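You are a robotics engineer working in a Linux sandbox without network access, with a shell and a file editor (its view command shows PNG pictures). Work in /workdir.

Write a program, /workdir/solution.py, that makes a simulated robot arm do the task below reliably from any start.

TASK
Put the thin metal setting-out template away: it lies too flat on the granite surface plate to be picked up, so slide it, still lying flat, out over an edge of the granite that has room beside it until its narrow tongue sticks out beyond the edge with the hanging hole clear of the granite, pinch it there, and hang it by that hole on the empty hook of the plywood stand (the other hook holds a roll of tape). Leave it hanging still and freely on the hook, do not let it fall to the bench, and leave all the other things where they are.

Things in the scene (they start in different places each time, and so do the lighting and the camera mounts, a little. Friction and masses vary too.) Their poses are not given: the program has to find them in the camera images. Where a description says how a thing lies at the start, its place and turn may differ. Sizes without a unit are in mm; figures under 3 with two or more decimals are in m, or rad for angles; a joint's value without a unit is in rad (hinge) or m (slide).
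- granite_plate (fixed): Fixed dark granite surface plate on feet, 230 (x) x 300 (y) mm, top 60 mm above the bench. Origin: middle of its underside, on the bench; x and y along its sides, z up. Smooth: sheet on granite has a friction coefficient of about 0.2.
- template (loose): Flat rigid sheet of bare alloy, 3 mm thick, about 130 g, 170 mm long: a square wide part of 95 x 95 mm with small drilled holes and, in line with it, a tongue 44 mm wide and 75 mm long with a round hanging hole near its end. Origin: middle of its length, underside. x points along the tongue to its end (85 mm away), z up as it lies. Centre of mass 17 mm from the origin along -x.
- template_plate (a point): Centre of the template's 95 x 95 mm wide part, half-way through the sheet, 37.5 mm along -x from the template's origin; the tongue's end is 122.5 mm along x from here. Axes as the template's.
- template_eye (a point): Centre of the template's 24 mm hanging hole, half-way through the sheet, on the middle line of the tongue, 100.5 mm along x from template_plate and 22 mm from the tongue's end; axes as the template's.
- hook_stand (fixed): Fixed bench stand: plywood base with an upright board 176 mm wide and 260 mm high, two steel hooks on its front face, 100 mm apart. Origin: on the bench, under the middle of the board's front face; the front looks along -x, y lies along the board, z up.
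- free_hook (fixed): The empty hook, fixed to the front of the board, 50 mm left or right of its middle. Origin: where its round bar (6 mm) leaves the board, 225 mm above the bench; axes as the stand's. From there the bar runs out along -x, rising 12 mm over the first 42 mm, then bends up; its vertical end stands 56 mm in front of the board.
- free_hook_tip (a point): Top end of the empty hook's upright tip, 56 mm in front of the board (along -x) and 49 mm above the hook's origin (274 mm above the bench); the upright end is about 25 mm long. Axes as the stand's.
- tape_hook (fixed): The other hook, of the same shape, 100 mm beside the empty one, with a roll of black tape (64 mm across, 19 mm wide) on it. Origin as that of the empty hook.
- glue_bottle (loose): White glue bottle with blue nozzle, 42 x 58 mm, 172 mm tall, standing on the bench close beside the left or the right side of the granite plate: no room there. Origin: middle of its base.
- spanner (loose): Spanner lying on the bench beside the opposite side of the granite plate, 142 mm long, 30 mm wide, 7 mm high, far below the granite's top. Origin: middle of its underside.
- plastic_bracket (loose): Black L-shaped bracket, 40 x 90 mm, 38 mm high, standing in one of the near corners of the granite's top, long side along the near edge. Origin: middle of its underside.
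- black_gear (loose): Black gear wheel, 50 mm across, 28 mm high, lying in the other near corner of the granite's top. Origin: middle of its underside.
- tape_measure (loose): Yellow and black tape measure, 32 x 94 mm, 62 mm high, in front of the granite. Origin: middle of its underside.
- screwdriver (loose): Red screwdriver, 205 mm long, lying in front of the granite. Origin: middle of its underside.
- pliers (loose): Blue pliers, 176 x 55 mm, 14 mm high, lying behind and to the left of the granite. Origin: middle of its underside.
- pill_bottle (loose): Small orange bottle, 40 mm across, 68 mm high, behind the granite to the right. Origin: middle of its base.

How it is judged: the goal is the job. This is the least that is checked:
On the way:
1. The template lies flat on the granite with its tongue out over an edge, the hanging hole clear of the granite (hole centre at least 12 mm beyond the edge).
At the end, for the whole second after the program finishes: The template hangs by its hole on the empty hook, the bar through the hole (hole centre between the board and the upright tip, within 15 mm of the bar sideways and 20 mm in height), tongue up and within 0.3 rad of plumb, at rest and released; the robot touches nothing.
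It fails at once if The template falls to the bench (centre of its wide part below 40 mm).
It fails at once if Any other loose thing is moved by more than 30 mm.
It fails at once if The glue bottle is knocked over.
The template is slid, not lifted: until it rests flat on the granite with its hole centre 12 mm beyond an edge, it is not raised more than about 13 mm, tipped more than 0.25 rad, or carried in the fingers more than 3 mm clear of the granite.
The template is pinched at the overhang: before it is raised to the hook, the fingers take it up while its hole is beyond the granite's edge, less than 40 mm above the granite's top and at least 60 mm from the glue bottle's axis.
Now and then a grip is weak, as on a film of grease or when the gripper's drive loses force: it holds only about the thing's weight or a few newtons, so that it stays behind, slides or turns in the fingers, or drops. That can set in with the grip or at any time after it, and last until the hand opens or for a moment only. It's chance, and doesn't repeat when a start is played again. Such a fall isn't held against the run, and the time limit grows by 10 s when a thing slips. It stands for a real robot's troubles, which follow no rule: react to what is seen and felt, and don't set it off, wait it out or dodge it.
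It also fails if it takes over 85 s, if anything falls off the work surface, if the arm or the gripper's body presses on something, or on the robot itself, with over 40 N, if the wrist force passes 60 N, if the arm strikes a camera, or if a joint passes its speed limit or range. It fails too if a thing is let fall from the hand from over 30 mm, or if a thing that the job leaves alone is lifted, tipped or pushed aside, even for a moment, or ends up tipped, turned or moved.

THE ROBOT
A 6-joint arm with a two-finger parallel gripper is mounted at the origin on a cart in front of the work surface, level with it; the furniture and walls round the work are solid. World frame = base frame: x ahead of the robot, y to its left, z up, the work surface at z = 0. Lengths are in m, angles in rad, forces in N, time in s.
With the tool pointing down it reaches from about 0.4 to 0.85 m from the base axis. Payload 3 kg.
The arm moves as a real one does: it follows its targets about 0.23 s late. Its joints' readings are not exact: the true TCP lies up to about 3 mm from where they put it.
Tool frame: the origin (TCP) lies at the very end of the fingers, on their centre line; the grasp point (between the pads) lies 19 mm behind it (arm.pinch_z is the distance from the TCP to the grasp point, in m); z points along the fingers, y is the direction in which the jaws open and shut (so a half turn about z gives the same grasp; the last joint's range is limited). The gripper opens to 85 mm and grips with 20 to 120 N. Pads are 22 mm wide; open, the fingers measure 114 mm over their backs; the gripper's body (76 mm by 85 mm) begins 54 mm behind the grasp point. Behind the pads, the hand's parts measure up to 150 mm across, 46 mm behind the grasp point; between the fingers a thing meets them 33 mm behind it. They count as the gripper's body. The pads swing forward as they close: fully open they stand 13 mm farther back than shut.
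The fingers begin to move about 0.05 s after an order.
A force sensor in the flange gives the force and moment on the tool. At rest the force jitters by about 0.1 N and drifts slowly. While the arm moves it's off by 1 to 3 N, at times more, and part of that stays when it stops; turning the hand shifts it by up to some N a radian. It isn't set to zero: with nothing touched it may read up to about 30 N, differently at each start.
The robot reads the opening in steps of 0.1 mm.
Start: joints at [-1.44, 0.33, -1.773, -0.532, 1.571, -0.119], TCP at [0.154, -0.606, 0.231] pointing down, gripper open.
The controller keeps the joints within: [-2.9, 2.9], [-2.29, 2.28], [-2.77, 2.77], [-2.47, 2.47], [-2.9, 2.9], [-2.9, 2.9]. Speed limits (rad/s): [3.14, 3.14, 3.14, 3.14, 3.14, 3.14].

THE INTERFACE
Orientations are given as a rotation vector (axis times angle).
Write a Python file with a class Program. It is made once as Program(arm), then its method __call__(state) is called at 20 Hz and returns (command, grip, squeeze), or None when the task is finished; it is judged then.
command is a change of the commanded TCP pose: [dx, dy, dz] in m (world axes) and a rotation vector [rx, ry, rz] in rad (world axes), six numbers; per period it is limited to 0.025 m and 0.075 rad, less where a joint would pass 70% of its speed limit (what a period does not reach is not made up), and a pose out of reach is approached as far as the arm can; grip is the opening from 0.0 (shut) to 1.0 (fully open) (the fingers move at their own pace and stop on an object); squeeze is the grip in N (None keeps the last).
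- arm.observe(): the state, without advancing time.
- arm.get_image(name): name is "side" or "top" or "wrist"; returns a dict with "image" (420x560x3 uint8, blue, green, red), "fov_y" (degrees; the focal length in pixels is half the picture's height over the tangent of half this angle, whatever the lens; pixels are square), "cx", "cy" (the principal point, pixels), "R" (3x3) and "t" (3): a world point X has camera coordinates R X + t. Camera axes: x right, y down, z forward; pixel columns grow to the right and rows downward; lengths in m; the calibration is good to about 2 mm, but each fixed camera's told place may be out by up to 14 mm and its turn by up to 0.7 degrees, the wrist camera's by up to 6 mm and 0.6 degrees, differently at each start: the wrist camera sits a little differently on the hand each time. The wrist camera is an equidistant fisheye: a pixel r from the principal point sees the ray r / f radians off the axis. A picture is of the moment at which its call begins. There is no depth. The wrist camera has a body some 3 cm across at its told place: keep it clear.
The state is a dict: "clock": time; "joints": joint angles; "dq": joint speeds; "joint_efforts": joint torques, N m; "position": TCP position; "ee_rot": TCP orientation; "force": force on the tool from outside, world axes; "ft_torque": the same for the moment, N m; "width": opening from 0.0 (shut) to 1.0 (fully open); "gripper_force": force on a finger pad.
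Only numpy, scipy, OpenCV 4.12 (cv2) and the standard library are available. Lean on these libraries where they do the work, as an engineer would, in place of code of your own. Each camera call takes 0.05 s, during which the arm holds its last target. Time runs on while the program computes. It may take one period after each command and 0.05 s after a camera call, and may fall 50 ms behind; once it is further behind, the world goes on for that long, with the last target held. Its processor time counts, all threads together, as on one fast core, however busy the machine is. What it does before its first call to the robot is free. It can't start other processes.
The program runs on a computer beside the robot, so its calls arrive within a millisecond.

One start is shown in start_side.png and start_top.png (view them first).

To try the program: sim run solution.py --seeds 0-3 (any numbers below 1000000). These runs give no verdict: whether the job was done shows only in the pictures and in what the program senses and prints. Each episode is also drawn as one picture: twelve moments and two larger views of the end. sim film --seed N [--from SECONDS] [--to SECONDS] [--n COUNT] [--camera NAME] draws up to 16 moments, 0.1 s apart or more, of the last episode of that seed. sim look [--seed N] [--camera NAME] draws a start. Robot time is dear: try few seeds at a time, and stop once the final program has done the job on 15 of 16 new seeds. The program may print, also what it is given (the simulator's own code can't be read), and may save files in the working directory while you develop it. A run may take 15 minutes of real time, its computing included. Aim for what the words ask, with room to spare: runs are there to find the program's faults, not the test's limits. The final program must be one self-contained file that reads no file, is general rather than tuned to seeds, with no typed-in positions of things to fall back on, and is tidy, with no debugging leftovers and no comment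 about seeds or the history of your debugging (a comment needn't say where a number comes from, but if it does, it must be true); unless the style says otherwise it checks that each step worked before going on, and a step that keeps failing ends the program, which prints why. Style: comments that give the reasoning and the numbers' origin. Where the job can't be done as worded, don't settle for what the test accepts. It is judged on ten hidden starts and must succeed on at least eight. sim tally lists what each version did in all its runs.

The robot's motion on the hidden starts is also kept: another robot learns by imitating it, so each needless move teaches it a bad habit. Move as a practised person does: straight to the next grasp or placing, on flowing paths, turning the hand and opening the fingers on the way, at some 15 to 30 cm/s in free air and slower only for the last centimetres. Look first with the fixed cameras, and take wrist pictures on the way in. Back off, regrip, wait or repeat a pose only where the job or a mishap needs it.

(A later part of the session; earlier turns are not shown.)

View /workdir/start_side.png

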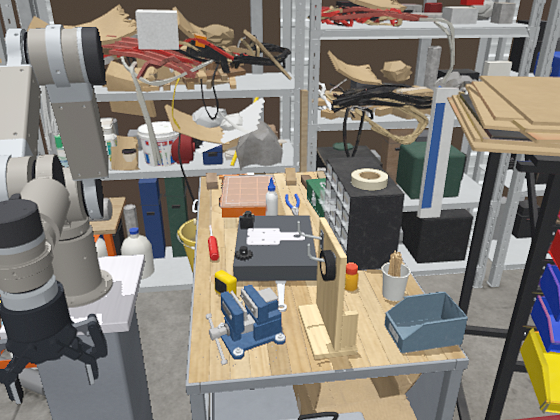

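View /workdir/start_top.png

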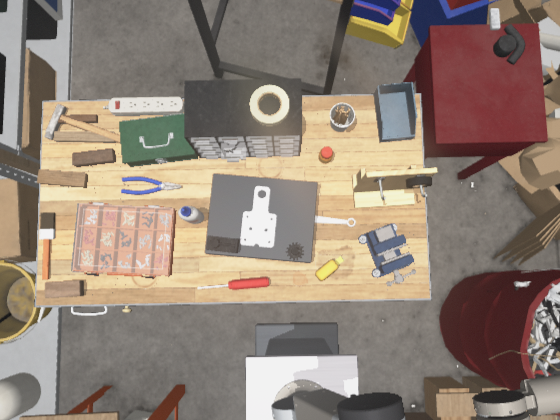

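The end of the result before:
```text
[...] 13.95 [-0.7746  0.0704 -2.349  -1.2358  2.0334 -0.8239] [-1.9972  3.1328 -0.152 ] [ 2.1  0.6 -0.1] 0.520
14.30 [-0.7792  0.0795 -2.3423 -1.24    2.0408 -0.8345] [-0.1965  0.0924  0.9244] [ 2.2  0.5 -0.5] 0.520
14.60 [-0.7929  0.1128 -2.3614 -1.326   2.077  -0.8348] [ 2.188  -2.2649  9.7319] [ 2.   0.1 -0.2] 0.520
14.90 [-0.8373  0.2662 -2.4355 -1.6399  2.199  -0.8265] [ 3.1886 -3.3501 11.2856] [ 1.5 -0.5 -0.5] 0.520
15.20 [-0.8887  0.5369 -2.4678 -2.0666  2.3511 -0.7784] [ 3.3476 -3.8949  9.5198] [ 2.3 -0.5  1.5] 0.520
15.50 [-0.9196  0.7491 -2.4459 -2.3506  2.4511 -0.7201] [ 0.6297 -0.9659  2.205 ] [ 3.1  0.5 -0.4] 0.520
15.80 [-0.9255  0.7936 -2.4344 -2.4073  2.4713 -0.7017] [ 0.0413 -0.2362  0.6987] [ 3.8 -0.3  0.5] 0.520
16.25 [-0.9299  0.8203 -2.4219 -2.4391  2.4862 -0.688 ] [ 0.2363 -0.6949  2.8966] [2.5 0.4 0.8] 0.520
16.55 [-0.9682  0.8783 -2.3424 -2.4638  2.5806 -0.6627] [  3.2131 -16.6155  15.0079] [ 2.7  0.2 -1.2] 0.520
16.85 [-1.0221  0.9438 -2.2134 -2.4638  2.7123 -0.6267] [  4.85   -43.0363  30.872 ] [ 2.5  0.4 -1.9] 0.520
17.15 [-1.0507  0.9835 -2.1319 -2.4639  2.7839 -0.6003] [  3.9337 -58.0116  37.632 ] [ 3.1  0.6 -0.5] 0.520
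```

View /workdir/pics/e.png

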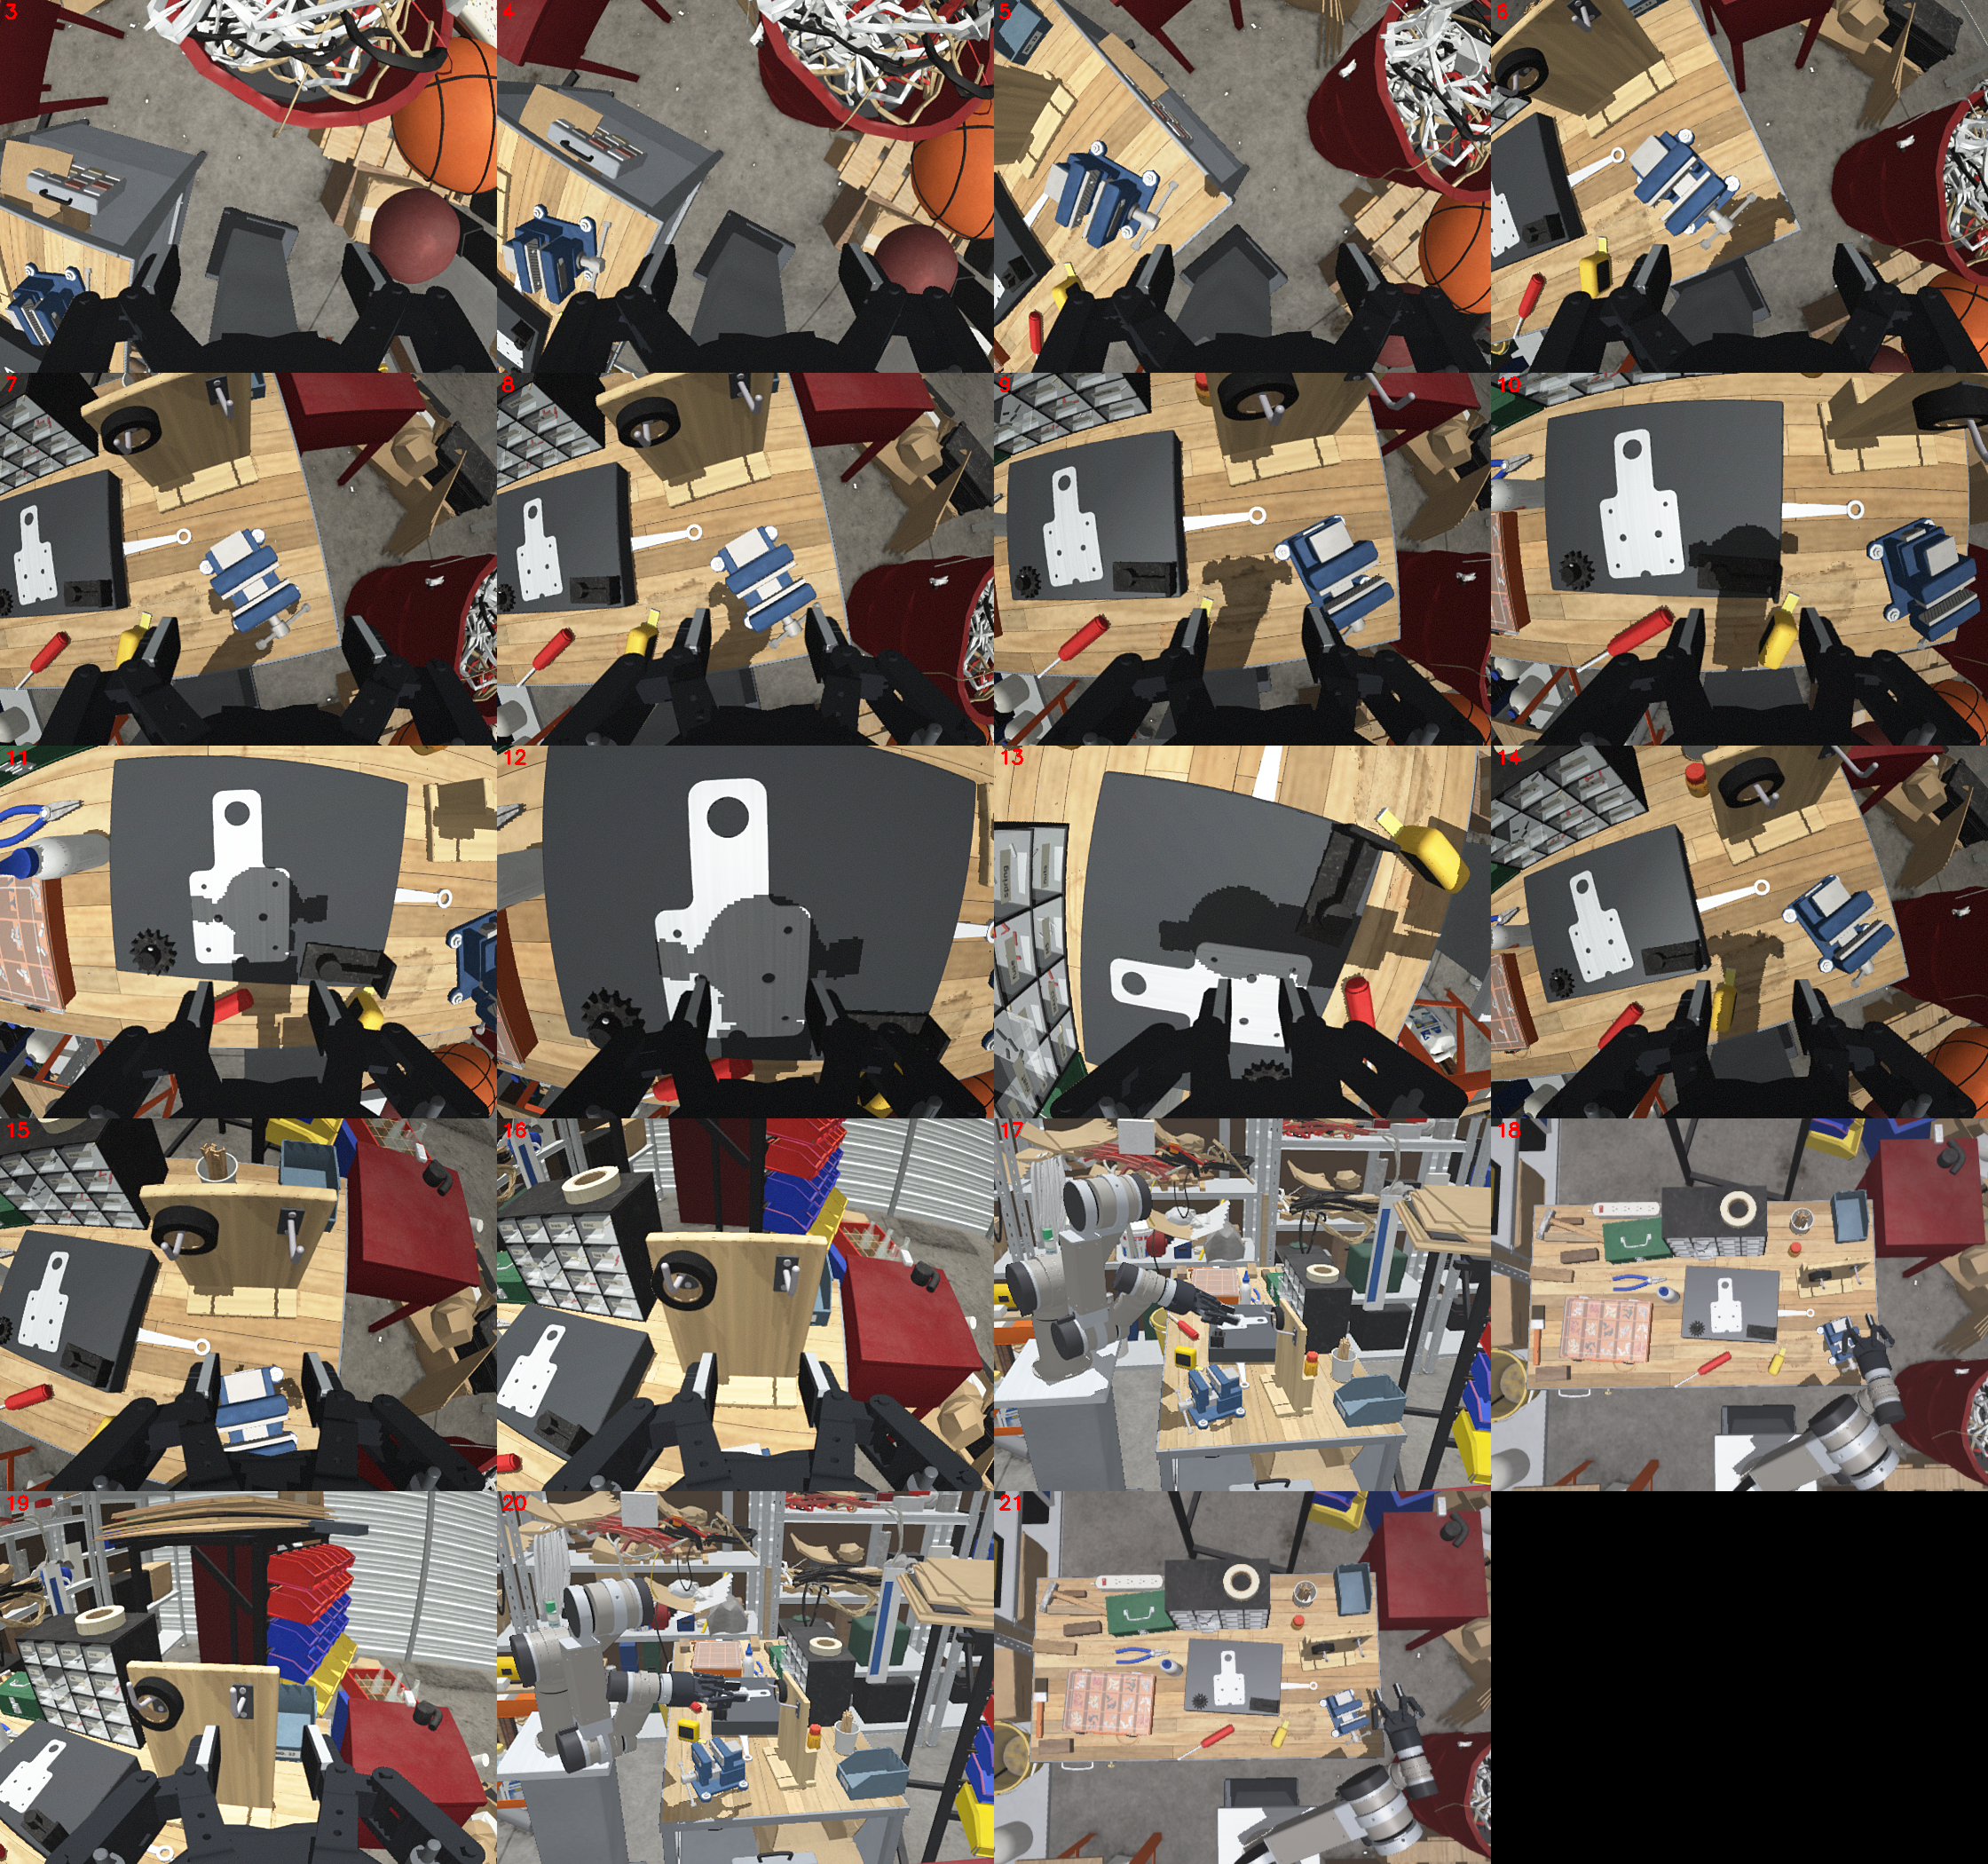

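```bash
cd /workdir; cat > dev/kin.py <<'E'
import pickle,numpy as np
from scipy.spatial.transform import Rotation as Ro
log,pics=pickle.load(open('data/explore.pkl','rb'))
Q=np.array([l['joints'] for l in log]);P=np.array([l['position'] for l in log]);R=Ro.from_rotvec([l['ee_rot'] for l in log])
def r(a,q): return Ro.from_euler(a,q)
import itertools
best=[]
for s5,s6,ax5 in itertools.product((1,-1),(1,-1),'z'):
    R4=r('z',Q[:,0])*r('y',Q[:,1]-Q[:,2]+Q[:,3]); R5=R4*r('z',s5*Q[:,4]); R6=R5*r('y',s6*Q[:,5])
    C=R6.inv()*R; m=C.mean(); print(s5,s6,(C*m.inv()).magnitude().max(),m.as_matrix().round(3).tolist())
    best.append(((C*m.inv()).magnitude().max(),R4,R5,R6))
_,R4,R5,R6=min(best,key=lambda b:b[0])
R1=r('z',Q[:,0]);R2=R1*r('y',Q[:,1]);R3=R1*r('y',Q[:,1]-Q[:,2])
ez=np.array([0,0,1.]);ey=np.array([0,1.,0]);ex=np.array([1.,0,0])
A=np.stack([np.tile(ez,(len(Q),1)),R1.apply(ey),R2.apply(ez),R3.apply(ez),R4.apply(ez),R.apply(ez),R1.apply(ex),R2.apply(ex),R3.apply(ex)],-1).reshape(-1,9)
x=np.linalg.lstsq(A,P.ravel(),rcond=None)[0]; print(x.round(4),np.abs(A@x-P.ravel()).max())
t=np.array([l['clock'] for l in log]); CP=np.array([l['cp'] for l in log])
for i in range(100,135): print('%.2f'%t[i],(CP[i,2]*1000).round(1),(P[i,2]*1000).round(1))
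E
python3 dev/kin.py
```

```text
1 1 3.1348113365003605 [[0.53, -0.848, -0.0], [-0.0, 0.0, -1.0], [0.848, 0.53, -0.0]]
1 -1 8.083117478878313e-15 [[0.0, -1.0, -0.0], [-0.0, 0.0, -1.0], [1.0, 0.0, -0.0]]
-1 1 2.101039004289688 [[0.029, 0.965, -0.262], [-0.212, 0.262, 0.942], [0.977, 0.029, 0.212]]
-1 -1 3.1367277565418634 [[-0.394, 0.827, -0.401], [-0.086, 0.401, 0.912], [0.915, 0.394, -0.086]]
[ 0.2755  0.0742  0.3619  0.3148  0.232   0.2269 -0.      0.     -0.    ] 8.326672684688674e-16
5.55 200.0 203.7
5.60 200.0 202.7
5.65 200.0 202.0
5.70 200.0 201.5
5.75 200.0 201.2
5.80 200.0 201.0
5.85 200.0 200.9
5.95 199.2 200.7
6.00 196.9 200.6
6.05 193.3 200.3
6.10 188.6 199.3
6.15 182.8 197.5
6.20 176.2 196.6
6.25 169.0 194.6
6.30 161.3 190.2
6.35 153.2 184.8
6.40 145.0 178.8
6.45 136.8 172.2
6.50 128.7 165.1
6.55 121.0 157.6
6.60 113.8 149.9
6.65 107.2 142.1
6.70 101.4 134.4
6.75 96.7 127.0
6.80 93.1 120.0
6.85 90.8 113.6
6.90 90.0 108.0
6.95 90.0 103.3
7.00 90.0 99.5
7.05 90.0 96.7
7.10 90.0 94.7
7.15 90.0 93.4
7.20 90.0 92.5
7.25 90.0 91.9
7.30 90.0 91.5
```

```bash
cd /workdir; cat > dev/ik.py <<'E'
import numpy as np
from scipy.spatial.transform import Rotation as Ro
D1,DY,L2,L3,D5,LT=0.2755,0.0742,0.3619,0.3148,0.232,0.2269
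def hand(yaw,pitch): return Ro.from_euler('z',yaw)*Ro.from_euler('y',-pitch)*Ro.from_euler('x',np.pi)
def ik(p,R):
    M=R.as_matrix(); w=np.array(p)-LT*M[:,2]
    q1=np.arctan2(w[1],w[0])-np.arcsin(DY/np.hypot(w[0],w[1]))
    R1=Ro.from_euler('z',q1); z=R1.inv().apply(M[:,2]); wl=R1.inv().apply(w)
    s=np.arctan2(-z[2],z[0]); q5=np.arccos(-z[1])
    j4=wl-D5*np.array([np.sin(s),0,np.cos(s)]); r,h=j4[0],j4[2]-D1
    c=(r*r+h*h-L2**2-L3**2)/(2*L2*L3); e=np.arccos(np.clip(c,-1,1))
    q2=np.arctan2(r,h)-np.arctan2(L3*np.sin(e),L2+L3*np.cos(e)); q3=-e; q4=s-q2+q3
    R5=R1*Ro.from_euler('y',s)*Ro.from_euler('z',q5); x=R5.inv().apply(M[:,0]); q6=np.arctan2(-x[0],x[2])
    return np.array([q1,q2,q3,q4,q5,q6]),R1.apply(j4),w
if __name__=='__main__':
    np.set_printoptions(precision=2,suppress=True)
    print(ik([.5,-.245,.27],hand(.15,1.1)))
    for p in ([.57,-.14,.2],[.57,-.29,.2],[.65,-.14,.2],[.65,-.29,.2]):
        for yaw in (-.2,.2):
            for pitch in (.8,.9,1.,1.1,1.2,1.3):
                print(p,yaw,pitch,*ik(p,hand(yaw,pitch))[:2])
E
python3 dev/ik.py
cat > dev/m3.py <<'E'
import pickle,cv2,numpy as np
log,pics=pickle.load(open('data/explore.pkl','rb'))
def z(i,x0,y0,x1,y1,k=4): return cv2.resize(pics[i]['image'][y0:y1,x0:x1],None,fx=k,fy=k,interpolation=cv2.INTER_CUBIC)
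cv2.imwrite('pics/z.png',np.vstack([np.hstack([z(15,140,40,400,240),z(16,150,110,410,310)]),np.hstack([z(7,70,0,330,200),z(9,200,0,460,200)])]))
cv2.imwrite('pics/z2.png',np.vstack([np.hstack([z(12,150,20,410,220),z(12,150,220,410,420)]),np.hstack([z(17,100,130,360,330),z(20,10,130,270,330)])]))
E
python3 dev/m3.py
```

View /workdir/pics/z.png

View /workdir/pics/z2.png

```text
(array([-0.93,  0.8 , -2.43, -2.41,  2.47, -0.7 ]), array([ 0.2 , -0.14,  0.21]), array([ 0.3 , -0.28,  0.37]))
[0.57, -0.14, 0.2] -0.2 0.8 [-0.43  0.87 -2.34 -2.43  1.74 -0.16] [ 0.26 -0.04  0.19]
[0.57, -0.14, 0.2] -0.2 0.9 [-0.44  0.99 -2.3  -2.61  1.76 -0.15] [ 0.26 -0.04  0.16]
[0.57, -0.14, 0.2] -0.2 1.0 [-0.45  1.11 -2.24 -2.76  1.78 -0.14] [ 0.27 -0.05  0.13]
[0.57, -0.14, 0.2] -0.2 1.1 [-0.46  1.21 -2.15 -2.88  1.8  -0.12] [ 0.27 -0.05  0.1 ]
[0.57, -0.14, 0.2] -0.2 1.2 [-0.46  1.29 -2.06 -2.97  1.82 -0.1 ] [ 0.29 -0.06  0.07]
[0.57, -0.14, 0.2] -0.2 1.3 [-0.47  1.37 -1.96 -3.05  1.83 -0.07] [ 0.3  -0.07  0.04]
[0.57, -0.14, 0.2] 0.2 0.8 [-0.56  0.77 -2.37 -2.21  2.09 -0.59] [ 0.25 -0.07  0.22]
[0.57, -0.14, 0.2] 0.2 0.9 [-0.59  0.9  -2.34 -2.39  2.16 -0.56] [ 0.25 -0.08  0.19]
[0.57, -0.14, 0.2] 0.2 1.0 [-0.61  1.02 -2.28 -2.56  2.23 -0.52] [ 0.25 -0.09  0.15]
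[0.57, -0.14, 0.2] 0.2 1.1 [-0.63  1.14 -2.2  -2.69  2.29 -0.46] [ 0.26 -0.1   0.12]
[0.57, -0.14, 0.2] 0.2 1.2 [-0.65  1.25 -2.09 -2.81  2.35 -0.39] [ 0.27 -0.11  0.08]
[0.57, -0.14, 0.2] 0.2 1.3 [-0.66  1.34 -1.96 -2.9   2.39 -0.3 ] [ 0.28 -0.13  0.05]
[0.57, -0.29, 0.2] -0.2 0.8 [-0.71  0.84 -2.18 -2.19  1.93 -0.37] [ 0.28 -0.14  0.2 ]
[0.57, -0.29, 0.2] -0.2 0.9 [-0.73  0.95 -2.15 -2.36  1.98 -0.35] [ 0.28 -0.15  0.17]
[0.57, -0.29, 0.2] -0.2 1.0 [-0.74  1.06 -2.09 -2.51  2.02 -0.32] [ 0.28 -0.16  0.14]
[0.57, -0.29, 0.2] -0.2 1.1 [-0.76  1.16 -2.01 -2.63  2.06 -0.28] [ 0.29 -0.17  0.1 ]
[0.57, -0.29, 0.2] -0.2 1.2 [-0.77  1.26 -1.91 -2.74  2.1  -0.23] [ 0.29 -0.18  0.07]
[0.57, -0.29, 0.2] -0.2 1.3 [-0.78  1.35 -1.79 -2.82  2.13 -0.17] [ 0.3  -0.2   0.04]
[0.57, -0.29, 0.2] 0.2 0.8 [-0.81  0.7  -2.18 -1.82  2.22 -0.84] [ 0.27 -0.18  0.25]
[0.57, -0.29, 0.2] 0.2 0.9 [-0.83  0.81 -2.17 -1.98  2.31 -0.81] [ 0.26 -0.18  0.22]
[0.57, -0.29, 0.2] 0.2 1.0 [-0.86  0.92 -2.14 -2.14  2.39 -0.76] [ 0.26 -0.19  0.18]
[0.57, -0.29, 0.2] 0.2 1.1 [-0.88  1.04 -2.07 -2.29  2.47 -0.7 ] [ 0.26 -0.2   0.14]
[0.57, -0.29, 0.2] 0.2 1.2 [-0.89  1.16 -1.97 -2.43  2.55 -0.61] [ 0.27 -0.22  0.11]
[0.57, -0.29, 0.2] 0.2 1.3 [-0.91  1.28 -1.82 -2.55  2.61 -0.49] [ 0.28 -0.24  0.06]
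[0.65, -0.14, 0.2] -0.2 0.8 [-0.36  0.89 -2.08 -2.2   1.69 -0.12] [ 0.34 -0.05  0.19]
[0.65, -0.14, 0.2] -0.2 0.9 [-0.37  0.99 -2.04 -2.36  1.7  -0.11] [ 0.34 -0.05  0.16]
[0.65, -0.14, 0.2] -0.2 1.0 [-0.37  1.09 -1.99 -2.5   1.72 -0.09] [ 0.34 -0.06  0.13]
[0.65, -0.14, 0.2] -0.2 1.1 [-0.38  1.19 -1.91 -2.62  1.73 -0.08] [ 0.35 -0.06  0.1 ]
[0.65, -0.14, 0.2] -0.2 1.2 [-0.38  1.28 -1.82 -2.71  1.74 -0.07] [ 0.36 -0.07  0.07]
[0.65, -0.14, 0.2] -0.2 1.3 [-0.39  1.36 -1.71 -2.79  1.75 -0.05] [ 0.38 -0.07  0.04]
[0.65, -0.14, 0.2] 0.2 0.8 [-0.48  0.83 -2.1  -2.03  2.04 -0.51] [ 0.33 -0.09  0.21]
[0.65, -0.14, 0.2] 0.2 0.9 [-0.5   0.93 -2.07 -2.2   2.1  -0.48] [ 0.33 -0.1   0.18]
[0.65, -0.14, 0.2] 0.2 1.0 [-0.52  1.04 -2.01 -2.35  2.16 -0.44] [ 0.33 -0.1   0.15]
[0.65, -0.14, 0.2] 0.2 1.1 [-0.53  1.14 -1.93 -2.48  2.21 -0.39] [ 0.34 -0.11  0.11]
[0.65, -0.14, 0.2] 0.2 1.2 [-0.55  1.25 -1.83 -2.59  2.26 -0.32] [ 0.35 -0.13  0.08]
[0.65, -0.14, 0.2] 0.2 1.3 [-0.56  1.34 -1.7  -2.68  2.29 -0.25] [ 0.37 -0.14  0.04]
[0.65, -0.29, 0.2] -0.2 0.8 [-0.62  0.9  -1.93 -2.02  1.87 -0.3 ] [ 0.35 -0.16  0.2 ]
[0.65, -0.29, 0.2] -0.2 0.9 [-0.63  1.   -1.89 -2.17  1.9  -0.28] [ 0.35 -0.16  0.17]
[0.65, -0.29, 0.2] -0.2 1.0 [-0.64  1.1  -1.84 -2.31  1.94 -0.25] [ 0.36 -0.17  0.13]
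[0.65, -0.29, 0.2] -0.2 1.1 [-0.65  1.19 -1.76 -2.43  1.97 -0.22] [ 0.36 -0.18  0.1 ]
[0.65, -0.29, 0.2] -0.2 1.2 [-0.66  1.28 -1.66 -2.53  1.99 -0.18] [ 0.37 -0.19  0.07]
[0.65, -0.29, 0.2] -0.2 1.3 [-0.66  1.38 -1.54 -2.61  2.02 -0.13] [ 0.38 -0.2   0.04]
[0.65, -0.29, 0.2] 0.2 0.8 [-0.71  0.81 -1.93 -1.73  2.17 -0.73] [ 0.34 -0.19  0.23]
[0.65, -0.29, 0.2] 0.2 0.9 [-0.73  0.9  -1.91 -1.89  2.25 -0.69] [ 0.34 -0.2   0.2 ]
[0.65, -0.29, 0.2] 0.2 1.0 [-0.75  1.   -1.86 -2.03  2.32 -0.64] [ 0.34 -0.21  0.17]
[0.65, -0.29, 0.2] 0.2 1.1 [-0.76  1.11 -1.79 -2.17  2.39 -0.58] [ 0.34 -0.22  0.13]
[0.65, -0.29, 0.2] 0.2 1.2 [-0.78  1.23 -1.67 -2.29  2.45 -0.49] [ 0.35 -0.24  0.09]
[0.65, -0.29, 0.2] 0.2 1.3 [-0.79  1.35 -1.52 -2.4   2.51 -0.39] [ 0.36 -0.26  0.05]
```

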